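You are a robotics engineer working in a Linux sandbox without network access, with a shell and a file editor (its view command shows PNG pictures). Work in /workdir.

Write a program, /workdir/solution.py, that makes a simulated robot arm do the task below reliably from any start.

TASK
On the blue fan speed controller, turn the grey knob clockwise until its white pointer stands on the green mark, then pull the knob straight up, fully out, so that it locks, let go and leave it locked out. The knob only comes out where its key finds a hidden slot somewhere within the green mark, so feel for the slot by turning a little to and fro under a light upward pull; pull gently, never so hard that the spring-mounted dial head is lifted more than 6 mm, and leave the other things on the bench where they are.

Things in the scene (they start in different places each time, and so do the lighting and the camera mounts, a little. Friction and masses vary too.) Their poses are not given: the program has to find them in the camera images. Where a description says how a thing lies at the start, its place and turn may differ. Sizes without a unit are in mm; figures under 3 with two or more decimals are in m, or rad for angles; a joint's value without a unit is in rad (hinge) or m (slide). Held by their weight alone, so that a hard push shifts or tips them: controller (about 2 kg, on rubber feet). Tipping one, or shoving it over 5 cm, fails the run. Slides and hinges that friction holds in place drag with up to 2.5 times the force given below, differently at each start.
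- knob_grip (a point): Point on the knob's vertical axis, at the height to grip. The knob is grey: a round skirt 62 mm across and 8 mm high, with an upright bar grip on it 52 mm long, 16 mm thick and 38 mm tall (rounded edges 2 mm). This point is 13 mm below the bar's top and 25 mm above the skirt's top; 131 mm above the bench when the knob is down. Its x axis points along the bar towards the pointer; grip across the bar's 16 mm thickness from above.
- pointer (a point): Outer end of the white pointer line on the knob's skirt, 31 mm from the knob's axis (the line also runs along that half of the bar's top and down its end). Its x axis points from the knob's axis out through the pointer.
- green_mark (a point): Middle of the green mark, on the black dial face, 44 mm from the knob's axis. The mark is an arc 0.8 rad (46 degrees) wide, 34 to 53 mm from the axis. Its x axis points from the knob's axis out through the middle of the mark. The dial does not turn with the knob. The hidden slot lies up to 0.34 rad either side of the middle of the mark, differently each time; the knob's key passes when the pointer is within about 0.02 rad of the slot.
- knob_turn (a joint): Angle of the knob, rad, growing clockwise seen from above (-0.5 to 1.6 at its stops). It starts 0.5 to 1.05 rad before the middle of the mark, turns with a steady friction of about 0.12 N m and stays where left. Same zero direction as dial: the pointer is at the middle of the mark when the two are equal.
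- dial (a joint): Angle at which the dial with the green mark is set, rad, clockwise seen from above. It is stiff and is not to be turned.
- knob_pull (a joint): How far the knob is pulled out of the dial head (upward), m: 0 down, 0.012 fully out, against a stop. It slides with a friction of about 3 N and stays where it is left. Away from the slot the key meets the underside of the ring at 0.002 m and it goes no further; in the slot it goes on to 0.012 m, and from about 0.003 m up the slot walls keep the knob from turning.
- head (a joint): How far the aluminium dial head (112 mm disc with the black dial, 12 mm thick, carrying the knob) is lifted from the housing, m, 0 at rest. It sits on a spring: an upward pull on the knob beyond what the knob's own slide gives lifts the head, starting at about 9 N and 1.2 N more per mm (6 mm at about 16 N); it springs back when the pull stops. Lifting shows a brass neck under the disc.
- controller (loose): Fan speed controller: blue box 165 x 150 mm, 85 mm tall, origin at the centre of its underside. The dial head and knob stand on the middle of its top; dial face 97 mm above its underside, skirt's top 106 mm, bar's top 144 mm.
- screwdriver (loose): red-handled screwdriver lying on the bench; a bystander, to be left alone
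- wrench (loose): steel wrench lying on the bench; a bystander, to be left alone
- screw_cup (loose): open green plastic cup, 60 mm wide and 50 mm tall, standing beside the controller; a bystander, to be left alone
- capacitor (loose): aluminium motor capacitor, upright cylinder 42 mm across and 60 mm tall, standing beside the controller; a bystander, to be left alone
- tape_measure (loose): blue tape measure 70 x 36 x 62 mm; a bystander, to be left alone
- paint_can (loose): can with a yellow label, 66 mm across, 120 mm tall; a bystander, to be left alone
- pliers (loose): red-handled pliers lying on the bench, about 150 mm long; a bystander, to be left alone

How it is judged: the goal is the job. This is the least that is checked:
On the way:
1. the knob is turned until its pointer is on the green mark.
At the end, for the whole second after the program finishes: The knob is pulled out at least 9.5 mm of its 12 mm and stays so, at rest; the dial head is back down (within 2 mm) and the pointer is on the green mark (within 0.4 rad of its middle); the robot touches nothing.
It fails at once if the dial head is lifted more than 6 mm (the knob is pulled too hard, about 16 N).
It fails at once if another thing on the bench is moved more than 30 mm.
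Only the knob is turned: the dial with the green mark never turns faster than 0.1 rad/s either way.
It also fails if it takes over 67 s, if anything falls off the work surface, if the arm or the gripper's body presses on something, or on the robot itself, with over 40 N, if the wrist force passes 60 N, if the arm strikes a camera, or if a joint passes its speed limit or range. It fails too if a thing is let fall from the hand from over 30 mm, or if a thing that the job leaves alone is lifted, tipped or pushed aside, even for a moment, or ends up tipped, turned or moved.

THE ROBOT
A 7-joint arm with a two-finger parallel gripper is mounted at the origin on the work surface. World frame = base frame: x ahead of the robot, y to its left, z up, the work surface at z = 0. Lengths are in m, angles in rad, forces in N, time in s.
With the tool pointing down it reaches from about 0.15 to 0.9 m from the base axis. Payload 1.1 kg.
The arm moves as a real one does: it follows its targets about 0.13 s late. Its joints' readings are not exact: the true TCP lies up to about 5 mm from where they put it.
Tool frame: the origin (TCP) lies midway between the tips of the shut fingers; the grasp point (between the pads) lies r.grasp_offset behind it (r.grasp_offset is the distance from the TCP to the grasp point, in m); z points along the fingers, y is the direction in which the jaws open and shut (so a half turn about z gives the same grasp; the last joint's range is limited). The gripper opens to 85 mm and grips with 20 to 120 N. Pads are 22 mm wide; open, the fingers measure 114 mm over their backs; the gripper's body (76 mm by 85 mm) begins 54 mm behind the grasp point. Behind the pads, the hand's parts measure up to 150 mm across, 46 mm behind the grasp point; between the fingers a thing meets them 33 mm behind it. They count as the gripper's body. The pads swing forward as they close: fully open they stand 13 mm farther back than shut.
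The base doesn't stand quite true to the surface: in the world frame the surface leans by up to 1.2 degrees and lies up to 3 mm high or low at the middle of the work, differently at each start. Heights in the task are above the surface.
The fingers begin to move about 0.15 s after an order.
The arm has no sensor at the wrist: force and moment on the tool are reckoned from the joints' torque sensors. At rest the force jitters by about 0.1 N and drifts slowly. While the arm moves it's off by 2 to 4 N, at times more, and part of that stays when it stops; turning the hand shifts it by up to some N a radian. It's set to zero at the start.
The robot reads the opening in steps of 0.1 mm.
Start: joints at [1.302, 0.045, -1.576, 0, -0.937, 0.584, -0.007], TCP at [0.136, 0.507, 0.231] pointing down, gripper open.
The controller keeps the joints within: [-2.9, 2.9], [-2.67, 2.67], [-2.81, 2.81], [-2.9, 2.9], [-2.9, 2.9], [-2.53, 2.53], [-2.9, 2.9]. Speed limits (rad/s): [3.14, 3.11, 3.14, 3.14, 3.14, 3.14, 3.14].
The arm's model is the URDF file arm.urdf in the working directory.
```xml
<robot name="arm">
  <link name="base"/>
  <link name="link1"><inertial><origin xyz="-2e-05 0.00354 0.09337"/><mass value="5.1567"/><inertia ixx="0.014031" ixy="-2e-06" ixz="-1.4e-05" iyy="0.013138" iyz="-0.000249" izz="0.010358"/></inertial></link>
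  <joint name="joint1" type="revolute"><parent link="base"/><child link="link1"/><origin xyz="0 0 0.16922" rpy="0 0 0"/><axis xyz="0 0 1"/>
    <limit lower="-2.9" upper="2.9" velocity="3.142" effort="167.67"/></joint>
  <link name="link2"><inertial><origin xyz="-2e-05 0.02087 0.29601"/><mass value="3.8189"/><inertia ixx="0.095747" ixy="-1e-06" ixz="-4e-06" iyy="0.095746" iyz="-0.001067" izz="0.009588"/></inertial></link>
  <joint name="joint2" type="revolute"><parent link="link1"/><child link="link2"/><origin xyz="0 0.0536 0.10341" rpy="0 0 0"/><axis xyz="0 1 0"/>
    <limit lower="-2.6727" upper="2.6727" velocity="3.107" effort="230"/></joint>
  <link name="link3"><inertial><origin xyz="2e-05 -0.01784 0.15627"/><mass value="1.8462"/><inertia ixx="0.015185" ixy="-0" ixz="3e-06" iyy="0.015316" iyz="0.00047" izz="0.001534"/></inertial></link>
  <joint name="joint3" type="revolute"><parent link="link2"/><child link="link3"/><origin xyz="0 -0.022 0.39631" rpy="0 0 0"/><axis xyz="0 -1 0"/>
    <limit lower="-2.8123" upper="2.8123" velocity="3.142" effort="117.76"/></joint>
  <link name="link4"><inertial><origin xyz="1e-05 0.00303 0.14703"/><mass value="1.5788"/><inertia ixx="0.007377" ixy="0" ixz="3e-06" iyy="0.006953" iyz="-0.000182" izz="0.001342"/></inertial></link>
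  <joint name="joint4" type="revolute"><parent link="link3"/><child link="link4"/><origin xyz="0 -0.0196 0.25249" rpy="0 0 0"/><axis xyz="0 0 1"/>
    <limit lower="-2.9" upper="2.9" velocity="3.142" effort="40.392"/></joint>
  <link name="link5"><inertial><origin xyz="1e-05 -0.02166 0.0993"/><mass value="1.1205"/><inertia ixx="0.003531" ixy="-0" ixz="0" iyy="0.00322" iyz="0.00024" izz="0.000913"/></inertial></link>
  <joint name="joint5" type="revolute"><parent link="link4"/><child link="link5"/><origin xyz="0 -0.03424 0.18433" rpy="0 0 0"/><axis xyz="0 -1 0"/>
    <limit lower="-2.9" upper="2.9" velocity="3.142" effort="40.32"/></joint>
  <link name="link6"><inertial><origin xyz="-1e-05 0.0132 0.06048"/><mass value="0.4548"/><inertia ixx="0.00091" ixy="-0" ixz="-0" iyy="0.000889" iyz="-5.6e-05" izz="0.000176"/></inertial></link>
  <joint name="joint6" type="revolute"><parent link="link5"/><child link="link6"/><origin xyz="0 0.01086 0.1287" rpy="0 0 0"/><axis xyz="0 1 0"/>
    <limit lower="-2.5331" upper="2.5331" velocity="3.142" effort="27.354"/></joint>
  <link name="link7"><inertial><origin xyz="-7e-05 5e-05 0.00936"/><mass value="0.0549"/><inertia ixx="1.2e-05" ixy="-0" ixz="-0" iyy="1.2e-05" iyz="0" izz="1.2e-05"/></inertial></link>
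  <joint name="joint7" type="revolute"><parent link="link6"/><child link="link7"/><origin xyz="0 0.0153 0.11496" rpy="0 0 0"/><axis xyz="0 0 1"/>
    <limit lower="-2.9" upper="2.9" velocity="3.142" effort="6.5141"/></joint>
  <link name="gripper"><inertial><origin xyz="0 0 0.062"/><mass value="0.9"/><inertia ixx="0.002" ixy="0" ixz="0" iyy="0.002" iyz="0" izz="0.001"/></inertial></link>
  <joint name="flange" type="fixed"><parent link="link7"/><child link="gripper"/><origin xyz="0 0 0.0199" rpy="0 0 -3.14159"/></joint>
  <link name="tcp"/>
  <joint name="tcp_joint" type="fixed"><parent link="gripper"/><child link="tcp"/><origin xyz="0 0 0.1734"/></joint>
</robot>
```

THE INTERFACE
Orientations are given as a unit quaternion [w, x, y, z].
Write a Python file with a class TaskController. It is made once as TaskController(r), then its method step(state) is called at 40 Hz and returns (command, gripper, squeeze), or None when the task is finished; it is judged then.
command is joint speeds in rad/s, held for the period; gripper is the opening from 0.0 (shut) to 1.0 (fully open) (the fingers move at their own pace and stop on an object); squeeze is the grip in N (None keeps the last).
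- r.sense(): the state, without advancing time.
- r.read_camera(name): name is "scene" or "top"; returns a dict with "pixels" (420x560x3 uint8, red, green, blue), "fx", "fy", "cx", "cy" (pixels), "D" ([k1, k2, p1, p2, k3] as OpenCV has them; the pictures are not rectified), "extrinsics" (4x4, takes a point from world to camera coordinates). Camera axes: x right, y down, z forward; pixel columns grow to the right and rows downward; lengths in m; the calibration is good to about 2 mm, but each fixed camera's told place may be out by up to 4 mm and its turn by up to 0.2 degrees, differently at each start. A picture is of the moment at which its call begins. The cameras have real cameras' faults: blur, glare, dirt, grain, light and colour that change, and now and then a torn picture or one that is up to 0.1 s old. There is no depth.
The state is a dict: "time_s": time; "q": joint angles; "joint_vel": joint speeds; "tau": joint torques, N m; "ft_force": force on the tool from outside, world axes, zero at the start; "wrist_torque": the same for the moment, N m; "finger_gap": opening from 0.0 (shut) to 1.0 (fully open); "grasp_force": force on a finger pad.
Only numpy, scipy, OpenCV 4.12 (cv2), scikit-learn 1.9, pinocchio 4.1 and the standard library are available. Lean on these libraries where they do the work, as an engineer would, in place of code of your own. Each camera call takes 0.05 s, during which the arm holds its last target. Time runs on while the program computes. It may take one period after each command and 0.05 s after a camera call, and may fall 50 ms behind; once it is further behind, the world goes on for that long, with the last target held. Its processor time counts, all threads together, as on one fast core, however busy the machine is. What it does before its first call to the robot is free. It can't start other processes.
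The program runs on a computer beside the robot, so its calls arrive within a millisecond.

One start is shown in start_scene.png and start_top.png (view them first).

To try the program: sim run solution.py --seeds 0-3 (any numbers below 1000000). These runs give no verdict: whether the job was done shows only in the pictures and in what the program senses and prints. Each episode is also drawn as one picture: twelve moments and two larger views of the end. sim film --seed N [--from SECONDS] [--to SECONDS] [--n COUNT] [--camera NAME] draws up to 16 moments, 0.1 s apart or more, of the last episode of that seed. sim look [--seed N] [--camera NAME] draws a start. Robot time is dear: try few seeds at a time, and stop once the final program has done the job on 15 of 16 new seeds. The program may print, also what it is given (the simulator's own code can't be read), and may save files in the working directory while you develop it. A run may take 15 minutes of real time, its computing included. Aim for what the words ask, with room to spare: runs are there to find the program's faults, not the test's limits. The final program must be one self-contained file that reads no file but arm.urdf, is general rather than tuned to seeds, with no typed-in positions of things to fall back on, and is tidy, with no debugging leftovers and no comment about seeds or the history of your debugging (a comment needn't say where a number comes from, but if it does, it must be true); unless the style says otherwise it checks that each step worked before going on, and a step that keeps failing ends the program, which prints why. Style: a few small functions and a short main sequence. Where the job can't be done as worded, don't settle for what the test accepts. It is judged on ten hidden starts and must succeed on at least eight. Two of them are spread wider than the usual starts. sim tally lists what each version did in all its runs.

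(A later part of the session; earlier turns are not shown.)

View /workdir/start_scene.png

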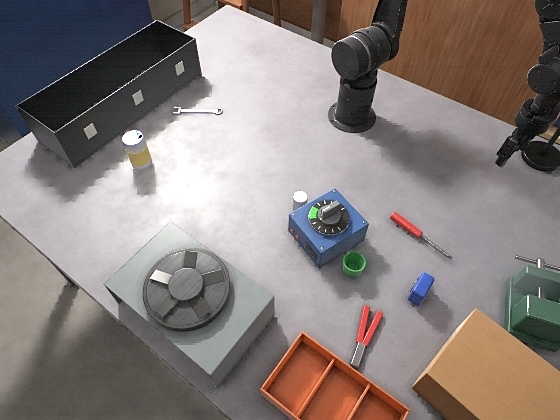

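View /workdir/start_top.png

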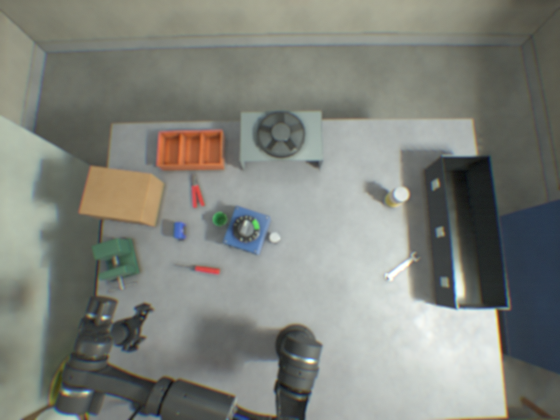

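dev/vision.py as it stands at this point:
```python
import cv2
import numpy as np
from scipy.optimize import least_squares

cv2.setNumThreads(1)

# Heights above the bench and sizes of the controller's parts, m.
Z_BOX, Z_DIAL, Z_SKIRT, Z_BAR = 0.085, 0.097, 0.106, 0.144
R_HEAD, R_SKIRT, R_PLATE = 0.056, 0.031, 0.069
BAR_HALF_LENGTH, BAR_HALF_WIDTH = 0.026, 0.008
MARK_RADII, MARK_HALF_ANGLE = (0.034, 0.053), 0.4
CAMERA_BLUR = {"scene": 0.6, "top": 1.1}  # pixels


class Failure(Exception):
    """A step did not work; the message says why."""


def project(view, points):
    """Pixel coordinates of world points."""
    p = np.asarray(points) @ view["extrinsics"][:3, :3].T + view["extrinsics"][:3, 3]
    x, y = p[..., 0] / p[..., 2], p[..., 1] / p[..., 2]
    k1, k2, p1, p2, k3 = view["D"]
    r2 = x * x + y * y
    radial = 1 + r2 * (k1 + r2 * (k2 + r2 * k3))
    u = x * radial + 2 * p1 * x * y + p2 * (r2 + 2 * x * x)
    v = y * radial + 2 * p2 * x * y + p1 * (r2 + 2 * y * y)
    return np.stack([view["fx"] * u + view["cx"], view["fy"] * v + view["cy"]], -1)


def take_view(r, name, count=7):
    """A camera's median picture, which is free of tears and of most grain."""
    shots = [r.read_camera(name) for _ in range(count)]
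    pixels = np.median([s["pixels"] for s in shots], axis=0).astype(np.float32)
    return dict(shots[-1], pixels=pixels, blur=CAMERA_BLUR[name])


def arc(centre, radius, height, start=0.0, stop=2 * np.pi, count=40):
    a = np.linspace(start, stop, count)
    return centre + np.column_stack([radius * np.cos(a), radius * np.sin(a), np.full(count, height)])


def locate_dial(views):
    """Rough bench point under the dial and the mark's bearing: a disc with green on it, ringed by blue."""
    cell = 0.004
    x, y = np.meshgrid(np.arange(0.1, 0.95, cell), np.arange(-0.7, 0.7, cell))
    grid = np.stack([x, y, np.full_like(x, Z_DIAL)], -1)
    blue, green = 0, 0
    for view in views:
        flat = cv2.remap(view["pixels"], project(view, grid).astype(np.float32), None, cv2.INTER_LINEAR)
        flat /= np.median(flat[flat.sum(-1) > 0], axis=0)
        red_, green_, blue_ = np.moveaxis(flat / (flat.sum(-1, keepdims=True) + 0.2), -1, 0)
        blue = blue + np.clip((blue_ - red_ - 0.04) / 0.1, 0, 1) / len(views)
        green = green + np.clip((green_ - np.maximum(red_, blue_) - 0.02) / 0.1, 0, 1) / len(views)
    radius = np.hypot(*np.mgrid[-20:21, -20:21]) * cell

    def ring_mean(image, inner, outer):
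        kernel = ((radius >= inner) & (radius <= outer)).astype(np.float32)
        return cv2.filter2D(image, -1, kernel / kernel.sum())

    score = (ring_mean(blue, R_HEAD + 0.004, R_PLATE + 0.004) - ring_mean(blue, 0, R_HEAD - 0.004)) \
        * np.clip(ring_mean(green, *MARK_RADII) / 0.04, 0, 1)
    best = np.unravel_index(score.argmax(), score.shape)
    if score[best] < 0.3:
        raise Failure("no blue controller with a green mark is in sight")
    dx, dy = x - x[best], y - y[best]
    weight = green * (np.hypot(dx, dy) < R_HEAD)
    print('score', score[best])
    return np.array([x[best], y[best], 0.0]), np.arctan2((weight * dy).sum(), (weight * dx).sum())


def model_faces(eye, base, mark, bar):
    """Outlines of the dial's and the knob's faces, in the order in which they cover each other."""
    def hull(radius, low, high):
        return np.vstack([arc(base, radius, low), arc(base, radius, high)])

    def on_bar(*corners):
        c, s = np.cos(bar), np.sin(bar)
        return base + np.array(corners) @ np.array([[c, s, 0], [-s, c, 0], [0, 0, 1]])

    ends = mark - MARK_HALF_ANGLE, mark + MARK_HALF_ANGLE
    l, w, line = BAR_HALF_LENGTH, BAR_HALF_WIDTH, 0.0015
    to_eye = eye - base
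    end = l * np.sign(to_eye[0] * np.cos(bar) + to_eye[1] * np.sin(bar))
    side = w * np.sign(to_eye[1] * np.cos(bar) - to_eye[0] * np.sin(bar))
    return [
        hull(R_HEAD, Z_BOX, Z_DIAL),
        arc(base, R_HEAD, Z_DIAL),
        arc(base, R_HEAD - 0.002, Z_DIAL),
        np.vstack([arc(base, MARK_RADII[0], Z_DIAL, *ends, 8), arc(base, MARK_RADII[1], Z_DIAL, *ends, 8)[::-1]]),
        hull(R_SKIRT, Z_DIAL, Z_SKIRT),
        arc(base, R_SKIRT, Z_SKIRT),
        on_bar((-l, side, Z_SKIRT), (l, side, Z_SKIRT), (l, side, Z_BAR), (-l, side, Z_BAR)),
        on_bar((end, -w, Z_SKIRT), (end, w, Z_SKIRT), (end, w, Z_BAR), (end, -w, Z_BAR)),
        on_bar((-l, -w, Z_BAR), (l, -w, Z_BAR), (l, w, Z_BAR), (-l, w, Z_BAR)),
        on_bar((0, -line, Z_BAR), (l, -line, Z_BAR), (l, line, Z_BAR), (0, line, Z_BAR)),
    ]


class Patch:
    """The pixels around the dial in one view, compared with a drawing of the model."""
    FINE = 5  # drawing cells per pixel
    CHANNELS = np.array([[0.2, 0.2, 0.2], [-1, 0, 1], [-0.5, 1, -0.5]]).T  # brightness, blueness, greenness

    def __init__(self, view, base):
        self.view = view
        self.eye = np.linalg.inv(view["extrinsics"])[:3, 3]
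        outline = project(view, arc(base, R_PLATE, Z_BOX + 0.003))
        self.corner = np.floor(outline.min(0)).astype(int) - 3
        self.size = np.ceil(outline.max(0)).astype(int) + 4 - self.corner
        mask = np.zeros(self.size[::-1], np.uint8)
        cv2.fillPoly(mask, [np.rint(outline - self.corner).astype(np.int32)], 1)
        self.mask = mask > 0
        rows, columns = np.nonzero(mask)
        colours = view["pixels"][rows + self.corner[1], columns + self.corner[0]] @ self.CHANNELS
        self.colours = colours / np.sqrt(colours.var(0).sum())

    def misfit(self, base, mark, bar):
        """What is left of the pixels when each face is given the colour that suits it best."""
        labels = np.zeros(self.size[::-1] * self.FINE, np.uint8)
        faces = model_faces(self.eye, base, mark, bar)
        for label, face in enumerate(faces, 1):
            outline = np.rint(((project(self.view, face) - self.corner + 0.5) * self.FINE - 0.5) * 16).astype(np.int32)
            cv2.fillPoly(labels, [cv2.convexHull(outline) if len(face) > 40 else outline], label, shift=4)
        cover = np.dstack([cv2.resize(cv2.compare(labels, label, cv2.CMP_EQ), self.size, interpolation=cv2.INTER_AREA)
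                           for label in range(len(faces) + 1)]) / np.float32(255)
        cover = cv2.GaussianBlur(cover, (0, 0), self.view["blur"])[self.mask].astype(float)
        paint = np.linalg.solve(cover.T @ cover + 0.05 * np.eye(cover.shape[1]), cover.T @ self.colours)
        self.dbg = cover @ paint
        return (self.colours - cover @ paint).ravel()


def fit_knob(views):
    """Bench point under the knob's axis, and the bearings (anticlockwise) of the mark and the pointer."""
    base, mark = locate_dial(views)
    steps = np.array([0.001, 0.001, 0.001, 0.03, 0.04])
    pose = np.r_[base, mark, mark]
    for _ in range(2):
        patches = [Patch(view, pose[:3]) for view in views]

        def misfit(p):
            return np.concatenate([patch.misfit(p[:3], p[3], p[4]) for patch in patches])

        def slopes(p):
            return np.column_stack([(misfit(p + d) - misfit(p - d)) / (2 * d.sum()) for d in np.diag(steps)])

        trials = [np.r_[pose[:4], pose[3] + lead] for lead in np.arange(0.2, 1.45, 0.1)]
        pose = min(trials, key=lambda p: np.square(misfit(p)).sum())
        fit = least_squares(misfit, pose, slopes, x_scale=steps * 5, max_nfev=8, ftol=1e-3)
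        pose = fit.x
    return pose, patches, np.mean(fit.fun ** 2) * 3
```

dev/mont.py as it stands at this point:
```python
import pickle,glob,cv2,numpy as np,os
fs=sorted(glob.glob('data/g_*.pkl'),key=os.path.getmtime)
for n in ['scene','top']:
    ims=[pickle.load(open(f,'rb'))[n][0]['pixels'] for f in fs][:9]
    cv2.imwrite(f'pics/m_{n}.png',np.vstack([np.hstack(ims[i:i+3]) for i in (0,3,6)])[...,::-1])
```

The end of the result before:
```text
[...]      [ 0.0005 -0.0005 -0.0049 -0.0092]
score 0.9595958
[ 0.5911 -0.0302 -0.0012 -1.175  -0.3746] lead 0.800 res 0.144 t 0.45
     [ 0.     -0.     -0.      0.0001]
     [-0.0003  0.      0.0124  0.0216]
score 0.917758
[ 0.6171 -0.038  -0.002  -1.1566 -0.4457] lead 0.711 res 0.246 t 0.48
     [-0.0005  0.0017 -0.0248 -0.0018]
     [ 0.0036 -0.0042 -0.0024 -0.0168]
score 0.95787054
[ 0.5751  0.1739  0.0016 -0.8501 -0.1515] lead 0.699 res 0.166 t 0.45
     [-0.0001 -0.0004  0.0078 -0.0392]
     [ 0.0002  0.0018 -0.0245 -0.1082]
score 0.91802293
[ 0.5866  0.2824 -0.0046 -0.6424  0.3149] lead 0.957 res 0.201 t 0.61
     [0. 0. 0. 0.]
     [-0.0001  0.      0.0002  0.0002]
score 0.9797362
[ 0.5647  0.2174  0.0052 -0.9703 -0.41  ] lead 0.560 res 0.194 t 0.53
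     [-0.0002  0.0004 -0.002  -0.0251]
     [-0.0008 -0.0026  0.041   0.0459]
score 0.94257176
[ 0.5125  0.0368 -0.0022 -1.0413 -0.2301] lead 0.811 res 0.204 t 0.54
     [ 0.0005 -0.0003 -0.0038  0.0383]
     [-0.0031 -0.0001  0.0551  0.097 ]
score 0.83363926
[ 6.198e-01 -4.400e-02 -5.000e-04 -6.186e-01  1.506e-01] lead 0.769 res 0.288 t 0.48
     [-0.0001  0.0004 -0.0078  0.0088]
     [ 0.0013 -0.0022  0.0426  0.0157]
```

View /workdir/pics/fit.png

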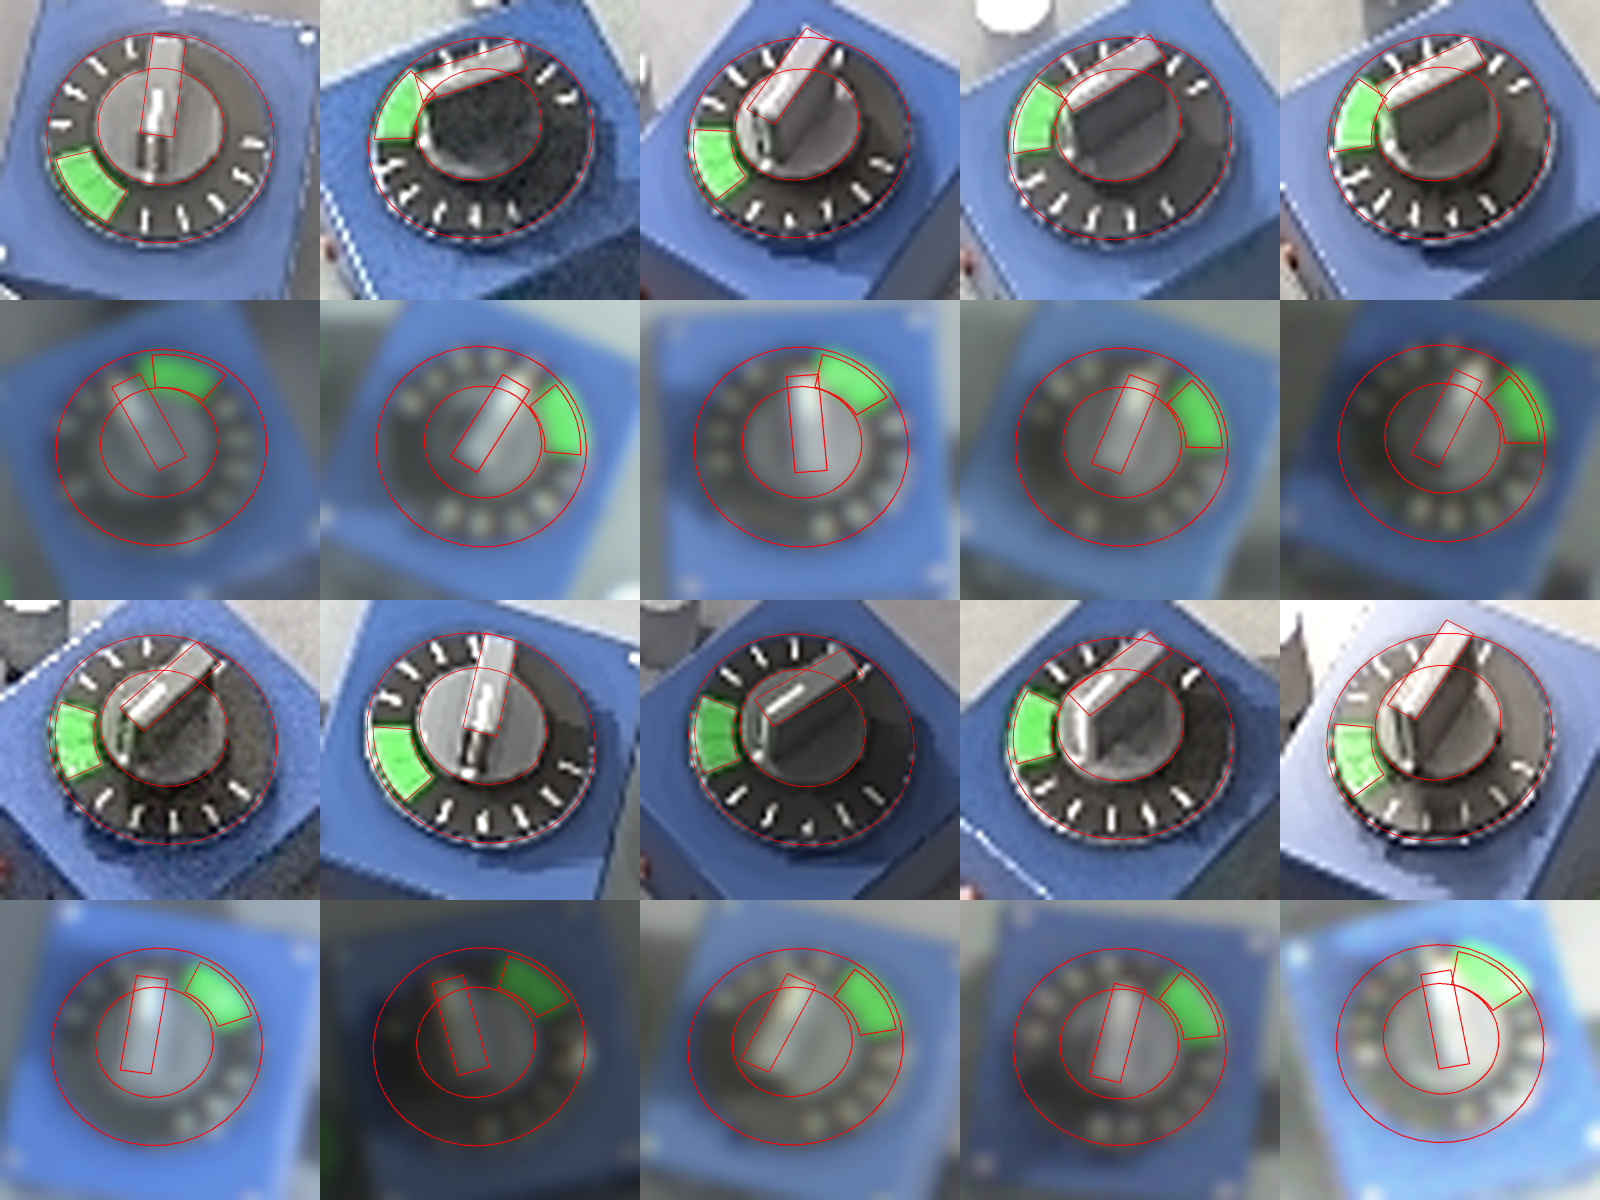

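```bash
cd /workdir; python - <<'E'
s=open('dev/vision.py').read()
s=s[:s.index('def fit_knob')].replace("    print('score', score[best])\n","").replace("        self.dbg = cover @ paint\n","")
s+='''def fit_model(views, base, mark):
    """Fit the bearings, and a bench point for each view apart, as the cameras do not quite agree."""
    steps = np.array([0.001] * 4 + [0.03, 0.04])
    pose = np.r_[base[:2], base[:2], mark, mark]
    for _ in range(2):
        patches = [Patch(view, np.r_[xy, 0]) for view, xy in zip(views, pose[:4].reshape(2, 2))]

        def misfit(p):
            return np.concatenate([patch.misfit(np.r_[xy, 0], *p[4:]) for patch, xy in zip(patches, p[:4].reshape(2, 2))])

        def slopes(p):
            return np.column_stack([(misfit(p + d) - misfit(p - d)) / (2 * d.sum()) for d in np.diag(steps)])

        trials = [np.r_[pose[:5], pose[4] + lead] for lead in np.arange(0.2, 1.45, 0.1)]
        pose = min(trials, key=lambda p: np.square(misfit(p)).sum())
        fit = least_squares(misfit, pose, slopes, x_scale=5 * steps, max_nfev=8, ftol=1e-3)
        pose = fit.x
    return pose[:4].reshape(2, 2), pose[4], pose[5], 3 * np.mean(fit.fun ** 2)


def triangulate(views, spots):
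    """The bench point that best suits both lines of sight and a bench at about z = 0."""
    normal, pull = np.diag([0, 0, 0.7]), np.zeros(3)
    for view, spot in zip(views, spots):
        ray = np.r_[spot, Z_DIAL] - np.linalg.inv(view["extrinsics"])[:3, 3]
        across = np.eye(3) - np.outer(ray, ray) / (ray @ ray)
        normal, pull = normal + across, pull + across @ np.r_[spot, 0]
    return np.linalg.solve(normal, pull)


def find_knob(r):
    views = [take_view(r, name) for name in CAMERA_BLUR]
    spots, mark, pointer, unexplained = fit_model(views, *locate_dial(views))
    print('spots', (spots[0]-spots[1]).round(4), 'unexpl %.2f' % unexplained)
    return triangulate(views, spots), mark, pointer
'''
open('dev/vision.py','w').write(s)
E
cat > dev/tv2.py <<'E'
import sys,pickle,glob,os,time
sys.path.insert(0,'dev')
from vision import *
fs=sorted(glob.glob('data/g_*.pkl'),key=os.path.getmtime)
class R:
    def __init__(s,d): s.d={k:iter(v) for k,v in d.items()}
    def read_camera(s,n): return next(s.d[n])
for f in fs:
    r=R(pickle.load(open(f,'rb'))); t=time.process_time()
    b,m,p=find_knob(r); print(b.round(4),'%.3f %.3f lead %.3f t %.2f'%(m,p,p-m,time.process_time()-t))
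E
OMP_NUM_THREADS=1 python dev/tv2.py
cat > dev/motion1.py <<'E'

import pinocchio as pin, pickle
DT=0.025
class Arm:
    def __init__(s,r):
        s.model=pin.buildModelFromUrdf('arm.urdf'); s.data=s.model.createData(); s.tcp=s.model.getFrameId('tcp')
        s.state=r.sense(); s.q=s.state['q'].copy()
        T=s.fk(s.q); s.pose=np.r_[T.translation,np.arctan2(T.rotation[1,0],T.rotation[0,0])]
        s.gap=1.; s.squeeze=20; s.phase=0
    def fk(s,q):
        pin.framesForwardKinematics(s.model,s.data,q); return s.data.oMf[s.tcp].copy()
    def command(s):
        R=pin.rpy.rpyToMatrix(np.pi,0,s.pose[3]); q=s.q.copy()
        for _ in range(2):
            T=s.fk(q); e=np.r_[s.pose[:3]-T.translation,pin.log3(R@T.rotation.T)]
            J=pin.computeFrameJacobian(s.model,s.data,q,s.tcp,pin.LOCAL_WORLD_ALIGNED)
            q+=J.T@np.linalg.solve(J@J.T+1e-6*np.eye(6),e)
        v=(q-s.q)/DT; v/=max(1,abs(v).max()/2); s.q=s.q+v*DT
        return v,s.gap,s.squeeze
def move(a,goal,T):
    p0=a.pose.copy(); n=int(T/DT)
    for i in range(1,n+1):
        u=i/n; a.pose=p0+(goal-p0)*u**3*(10-15*u+6*u*u); yield
def wait(a,T):
    F=[]
    for i in range(int(T/DT)):
        yield; F.append(np.r_[a.state['ft_force'],a.state['wrist_torque']])
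    return np.mean(F[len(F)//2:],0)
def job(r,a):
    b,mark,ptr=find_knob(r); print(b,mark,ptr)
    g=np.r_[b[:2],b[2]+Z_BAR-0.023,ptr]
    a.gap=0.55
    yield from move(a,g+[0,0,.09,0],3.0); a.phase=1
    yield from move(a,g+[0,0,.04,0],1.0)
    yield from wait(a,.6);a.phase=2
    # free-air rehearsal
    yield from move(a,g+[0,0,.04,-1.0],2.0)
    yield from move(a,g+[0,0,.04,0],1.0)
    yield from wait(a,.5)
    for d in ([.002,0,0,0],[-.002,0,0,0],[0,.002,0,0],[0,-.002,0,0],[0,0,.002,0]):
        yield from move(a,a.pose+d,.6)
        yield from wait(a,.4)
    a.phase=3
    yield from move(a,g,1.5)
    z=yield from wait(a,.8); a.phase=4
    def comply():
        f=a.state['ft_force'][:2]-z[:2]; n=np.linalg.norm(f)
        if n>2: a.pose[:2]+=f/n*min((n-2)*0.0007,0.008)*DT
    while a.gap>0.1:
        a.gap-=0.15*DT; comply(); yield
    a.gap=0; a.squeeze=40
    for i in range(40): comply(); yield
    a.phase=5
    while a.pose[3]>mark+.42:
        a.pose[3]-=.25*DT; comply(); yield
    for i in range(30): comply(); yield
    a.phase=6
    for i in range(90):
        a.pose[2]+=.002*DT; comply(); yield
    f0=yield from wait(a,.8); a.phase=7
    ref=f0[2]
    while a.pose[3]>mark-.45:
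        a.pose[3]-=.06*DT; comply(); yield
        f=a.state['ft_force'][2]; ref+=(f-ref)*DT/1.0
        if f-ref>2.5 or abs(a.state['wrist_torque'][2]-z[5])>.6: break
    print('stop at',a.pose[3]-mark)
    a.phase=8
    yield from wait(a,.8); a.phase=9
    for i in range(130):
        a.pose[2]+=.003*DT; comply(); yield
        if a.state['ft_force'][2]-z[2]<-13: break
    yield from wait(a,.8); a.phase=10
    a.gap=.55
    yield from wait(a,1)
    yield from move(a,a.pose+[0,0,.06,0],1)
    yield from wait(a,.5)
class TaskController:
    def __init__(s,r):
        s.a=Arm(r); s.j=job(r,s.a); s.log=[]
    def step(s,st):
        a=s.a; a.state=st
        T=a.fk(st['q'])
        s.log.append(np.r_[st['time_s'],a.phase,a.pose,T.translation,np.arctan2(T.rotation[1,0],T.rotation[0,0]),st['ft_force'],st['wrist_torque'],st['finger_gap'],st['grasp_force'],st['q'],a.q,st['tau']])
        try: next(s.j)
        except StopIteration:
            np.save('data/log.npy',s.log); return None
        return a.command()
E
cat dev/vision.py dev/motion1.py > dev/exp1.py; sim run dev/exp1.py --seeds 2; python -c "import matplotlib; print(matplotlib.__version__)"
```

```text
spots [ 0.0086 -0.0023] unexpl 0.12
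[ 0.6367  0.18   -0.0023] -0.300 0.428 lead 0.728 t 0.66
spots [-0.0103 -0.0033] unexpl 0.19
[ 0.5829 -0.1201  0.0037] -1.297 -0.583 lead 0.714 t 0.72
spots [0.0015 0.0019] unexpl 0.16
[ 0.5791 -0.0525 -0.0008] -0.608 0.092 lead 0.700 t 0.41
spots [0.0011 0.0004] unexpl 0.14
[ 5.911e-01 -3.000e-02 -4.000e-04] -1.175 -0.360 lead 0.814 t 0.45
spots [-0.0032  0.0066] unexpl 0.20
[ 6.188e-01 -3.880e-02 -1.000e-04] -1.176 -0.468 lead 0.709 t 0.63
spots [-0.0012 -0.0027] unexpl 0.17
[0.5751 0.1745 0.0008] -0.850 -0.150 lead 0.700 t 0.46
spots [0.0048 0.0013] unexpl 0.20
[ 0.5862  0.2823 -0.0017] -0.634 0.266 lead 0.900 t 0.49
spots [-0.0041  0.0001] unexpl 0.19
[0.564  0.2165 0.0013] -0.965 -0.424 lead 0.541 t 0.63
spots [0.0043 0.0002] unexpl 0.20
[ 0.5117  0.037  -0.0013] -1.032 -0.231 lead 0.801 t 0.51
spots [-0.0017  0.0026] unexpl 0.27
[ 6.204e-01 -4.460e-02  1.000e-04] -0.608 0.190 lead 0.799 t 0.43
seed 2: ran (37.28 s, 0.47 s of it while the program computed)
  peaks (forces smoothed over 0.04 s; joint_speed as a share of its limit): {'wrist_N': 14.75, 'joint_speed': 0.54}
  printed:
    spots [-0.0029  0.0064] unexpl 0.20
    [ 6.18690739e-01 -3.89050861e-02 -1.67212450e-04] -1.1765637482729439 -0.4786165131209935
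    stop at 0.1961972351519593
seed 2 drawn, picture: /workdir/pics/film_11_2.png
1 run
Traceback (most recent call last):
  File "<string>", line 1, in <module>
    import matplotlib; print(matplotlib.__version__)
    ^^^^^^^^^^^^^^^^^
ModuleNotFoundError: No module named 'matplotlib'
```

```bash
cd /workdir; cat > dev/plot.py <<'E'
import numpy as np,cv2,sys
def plot(L,out,t0=0,t1=99):
    L=L[(L[:,0]>=t0)&(L[:,0]<=t1)]; t=L[:,0]
    ref=L[np.argmax(L[:,1]>=4),2:5] if (L[:,1]>=4).any() else L[0,2:5]
    P=[('xyz mm cmd/meas',np.clip(np.c_[L[:,2:5]-ref,L[:,6:9]-ref]*1e3,-16,18)),('yaw',L[:,[5,9]]),('Fxy',L[:,10:12]),('Fz',L[:,[12]]),('Mxy',L[:,13:15]),('Mz',L[:,[15]]),('gap mm, grasp N',np.c_[L[:,16]*85,L[:,17]])]
    W,H=1500,190; ims=[]; C=[(0,0,220),(0,150,0),(220,0,0),(150,150,255),(130,220,130),(255,170,150)]
    X=lambda v:60+(v-t[0])/(t[-1]-t[0])*(W-70)
    for n,Y in P:
        im=np.full((H,W,3),255,np.uint8); lo,hi=Y.min(),Y.max()+1e-6
        Yp=lambda v:H-12-(v-lo)/(hi-lo)*(H-24)
        for v in np.linspace(lo,hi,6):
            cv2.line(im,(60,int(Yp(v))),(W,int(Yp(v))),(225,225,225)); cv2.putText(im,'%.2f'%v,(2,int(Yp(v))+4),0,.4,(0,0,0))
        for i in np.nonzero(np.diff(L[:,1]))[0]:
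            x=int(X(t[i])); cv2.line(im,(x,0),(x,H),(170,170,170)); cv2.putText(im,'%d@%.1f'%(L[i+1,1],t[i]),(x+2,H-2),0,.35,(0,0,0))
        for k in range(Y.shape[1])[::-1]: cv2.polylines(im,[np.c_[X(t),Yp(Y[:,k])].astype(np.int32)],False,C[k],1,cv2.LINE_AA)
        cv2.putText(im,n,(70,14),0,.5,(0,0,0)); im[-1]=0; ims.append(im)
    cv2.imwrite(out,np.vstack(ims))
if __name__=='__main__': plot(np.load(sys.argv[1]),'pics/plot.png',*map(float,sys.argv[2:]))
E
python dev/plot.py data/log.npy
```

View /workdir/pics/plot.png

View /workdir/pics/film_11_2.png

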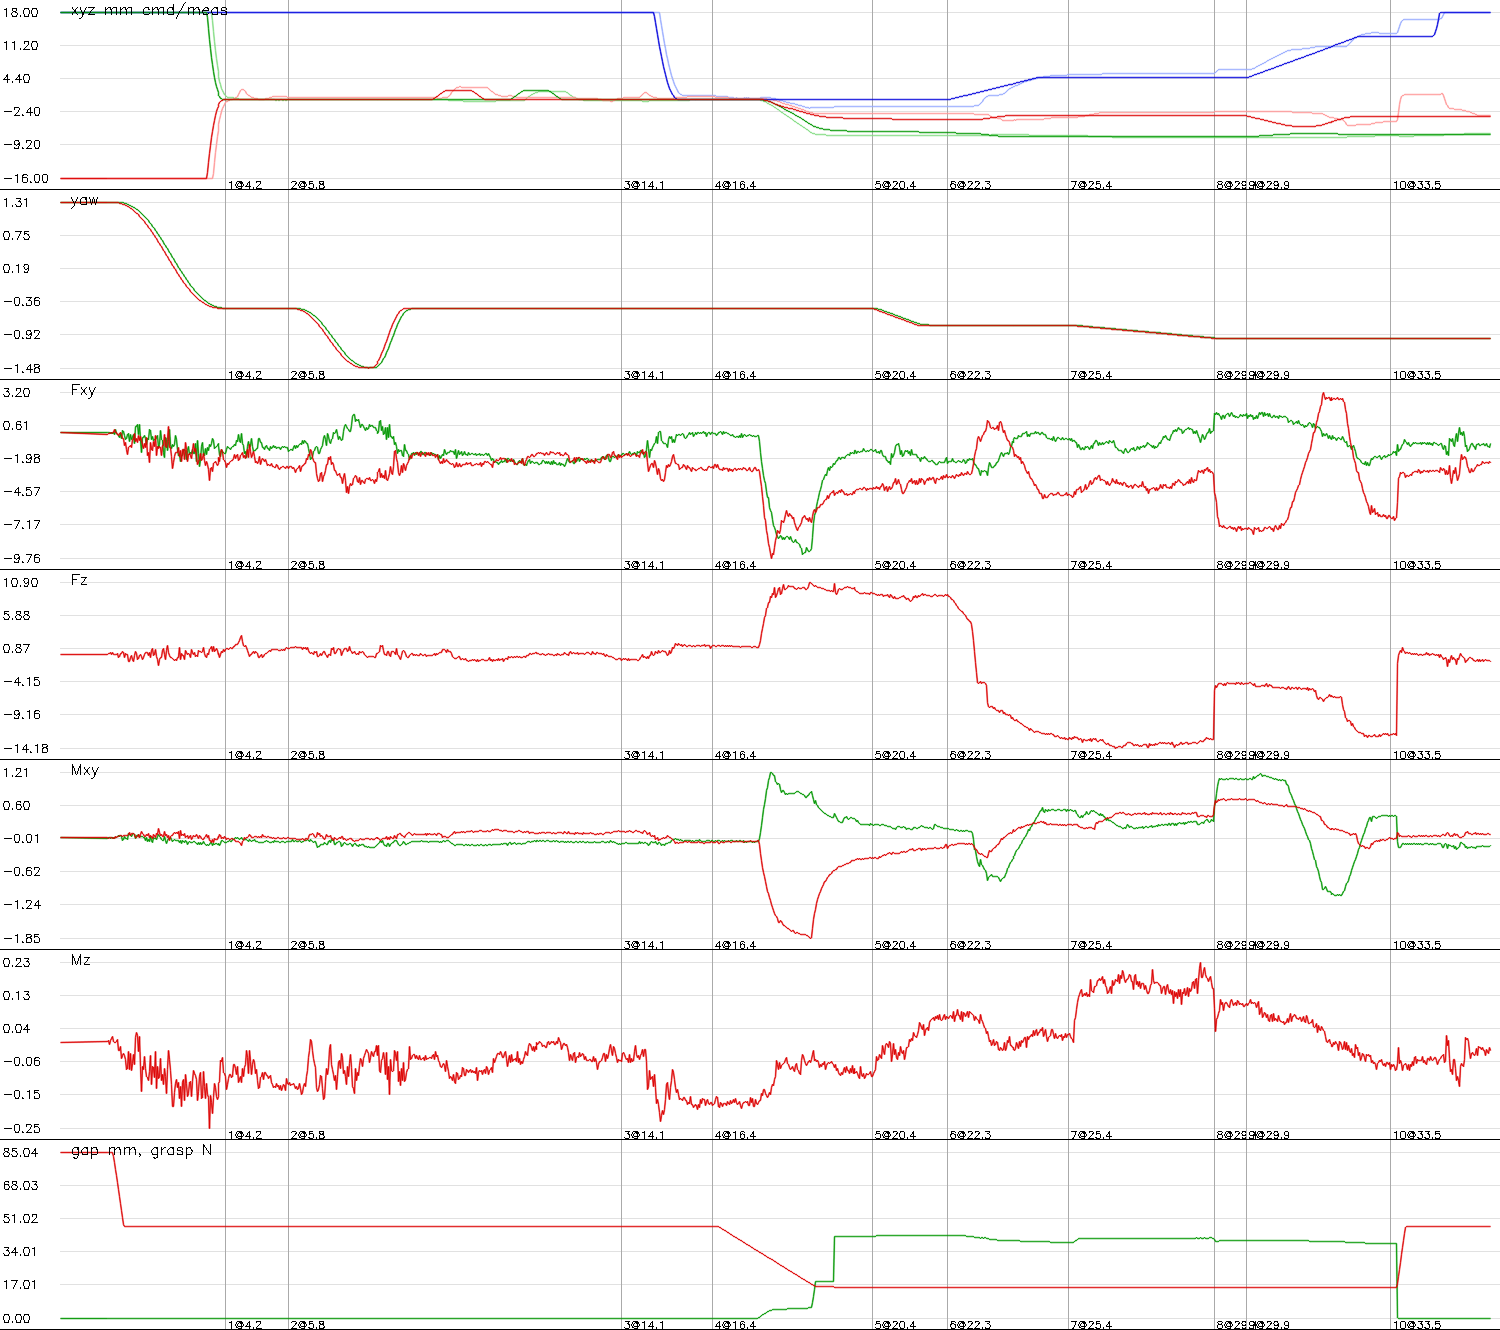

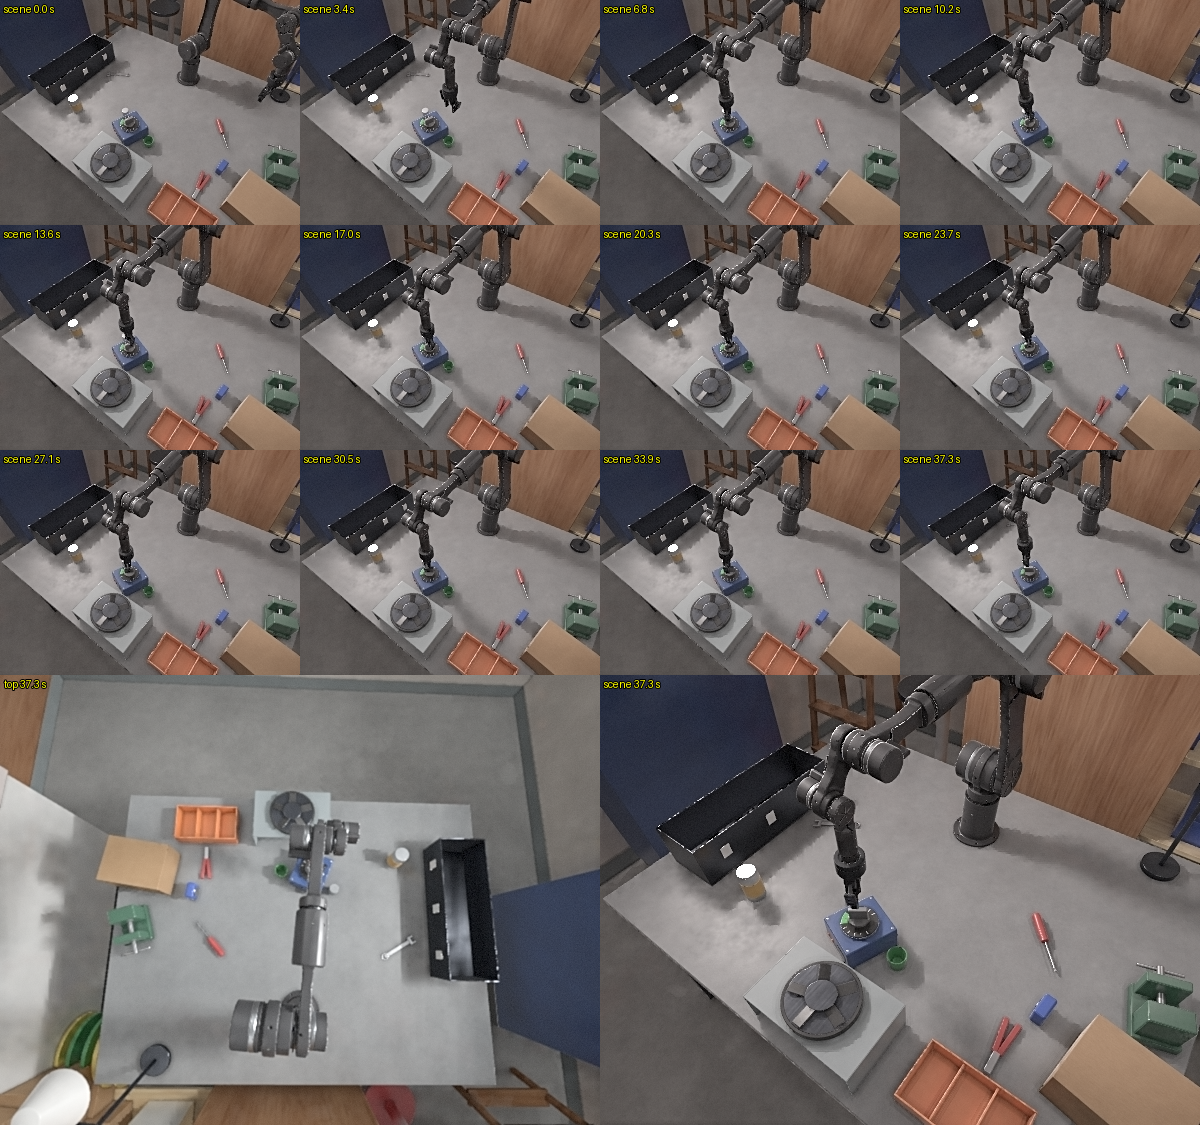

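```bash
cd /workdir; cp data/log.npy data/log_a.npy; python dev/plot.py data/log.npy 16 35; cp pics/plot.png pics/plot_a.png; python - <<'E'
import numpy as np,cv2
L=np.load('data/log.npy'); L=L[(L[:,0]>8.5)&(L[:,0]<36)]; t=L[:,0]
W,H=1500,190; ims=[]
X=lambda v:60+(v-t[0])/(t[-1]-t[0])*(W-70)
for j in range(6):
    Y=np.c_[L[:,25+j],L[:,18+j]]; Y=(Y-Y[np.argmax(t>16),0])*1e3; Y=np.clip(Y,-25,25)
    im=np.full((H,W,3),255,np.uint8); lo,hi=Y.min(),Y.max()+1e-6
    Yp=lambda v:H-12-(v-lo)/(hi-lo)*(H-24)
    for v in np.linspace(lo,hi,6):
        cv2.line(im,(60,int(Yp(v))),(W,int(Yp(v))),(225,225,225)); cv2.putText(im,'%.2f'%v,(2,int(Yp(v))+4),0,.4,(0,0,0))
    for i in np.nonzero(np.diff(L[:,1]))[0]:
        x=int(X(t[i])); cv2.line(im,(x,0),(x,H),(170,170,170)); cv2.putText(im,'%d'%(L[i+1,1]),(x+2,H-2),0,.35,(0,0,0))
    for k,c in enumerate([(0,0,220),(0,150,0)]): cv2.polylines(im,[np.c_[X(t),Yp(Y[:,k])].astype(np.int32)],False,c,1,cv2.LINE_AA)
    cv2.putText(im,'q%d mrad'%(j+1),(70,14),0,.5,(0,0,0)); ims.append(im)
cv2.imwrite('pics/q.png',np.vstack(ims)); print(L[np.argmax(t>16),18:25])
E
```

View /workdir/pics/q.png

View /workdir/pics/plot_a.png

```text
[-6.91395577e-02  3.36805632e-01 -1.47848297e+00  1.02113786e-04
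 -7.94900883e-01  5.29716191e-01  4.09499708e-01]
```

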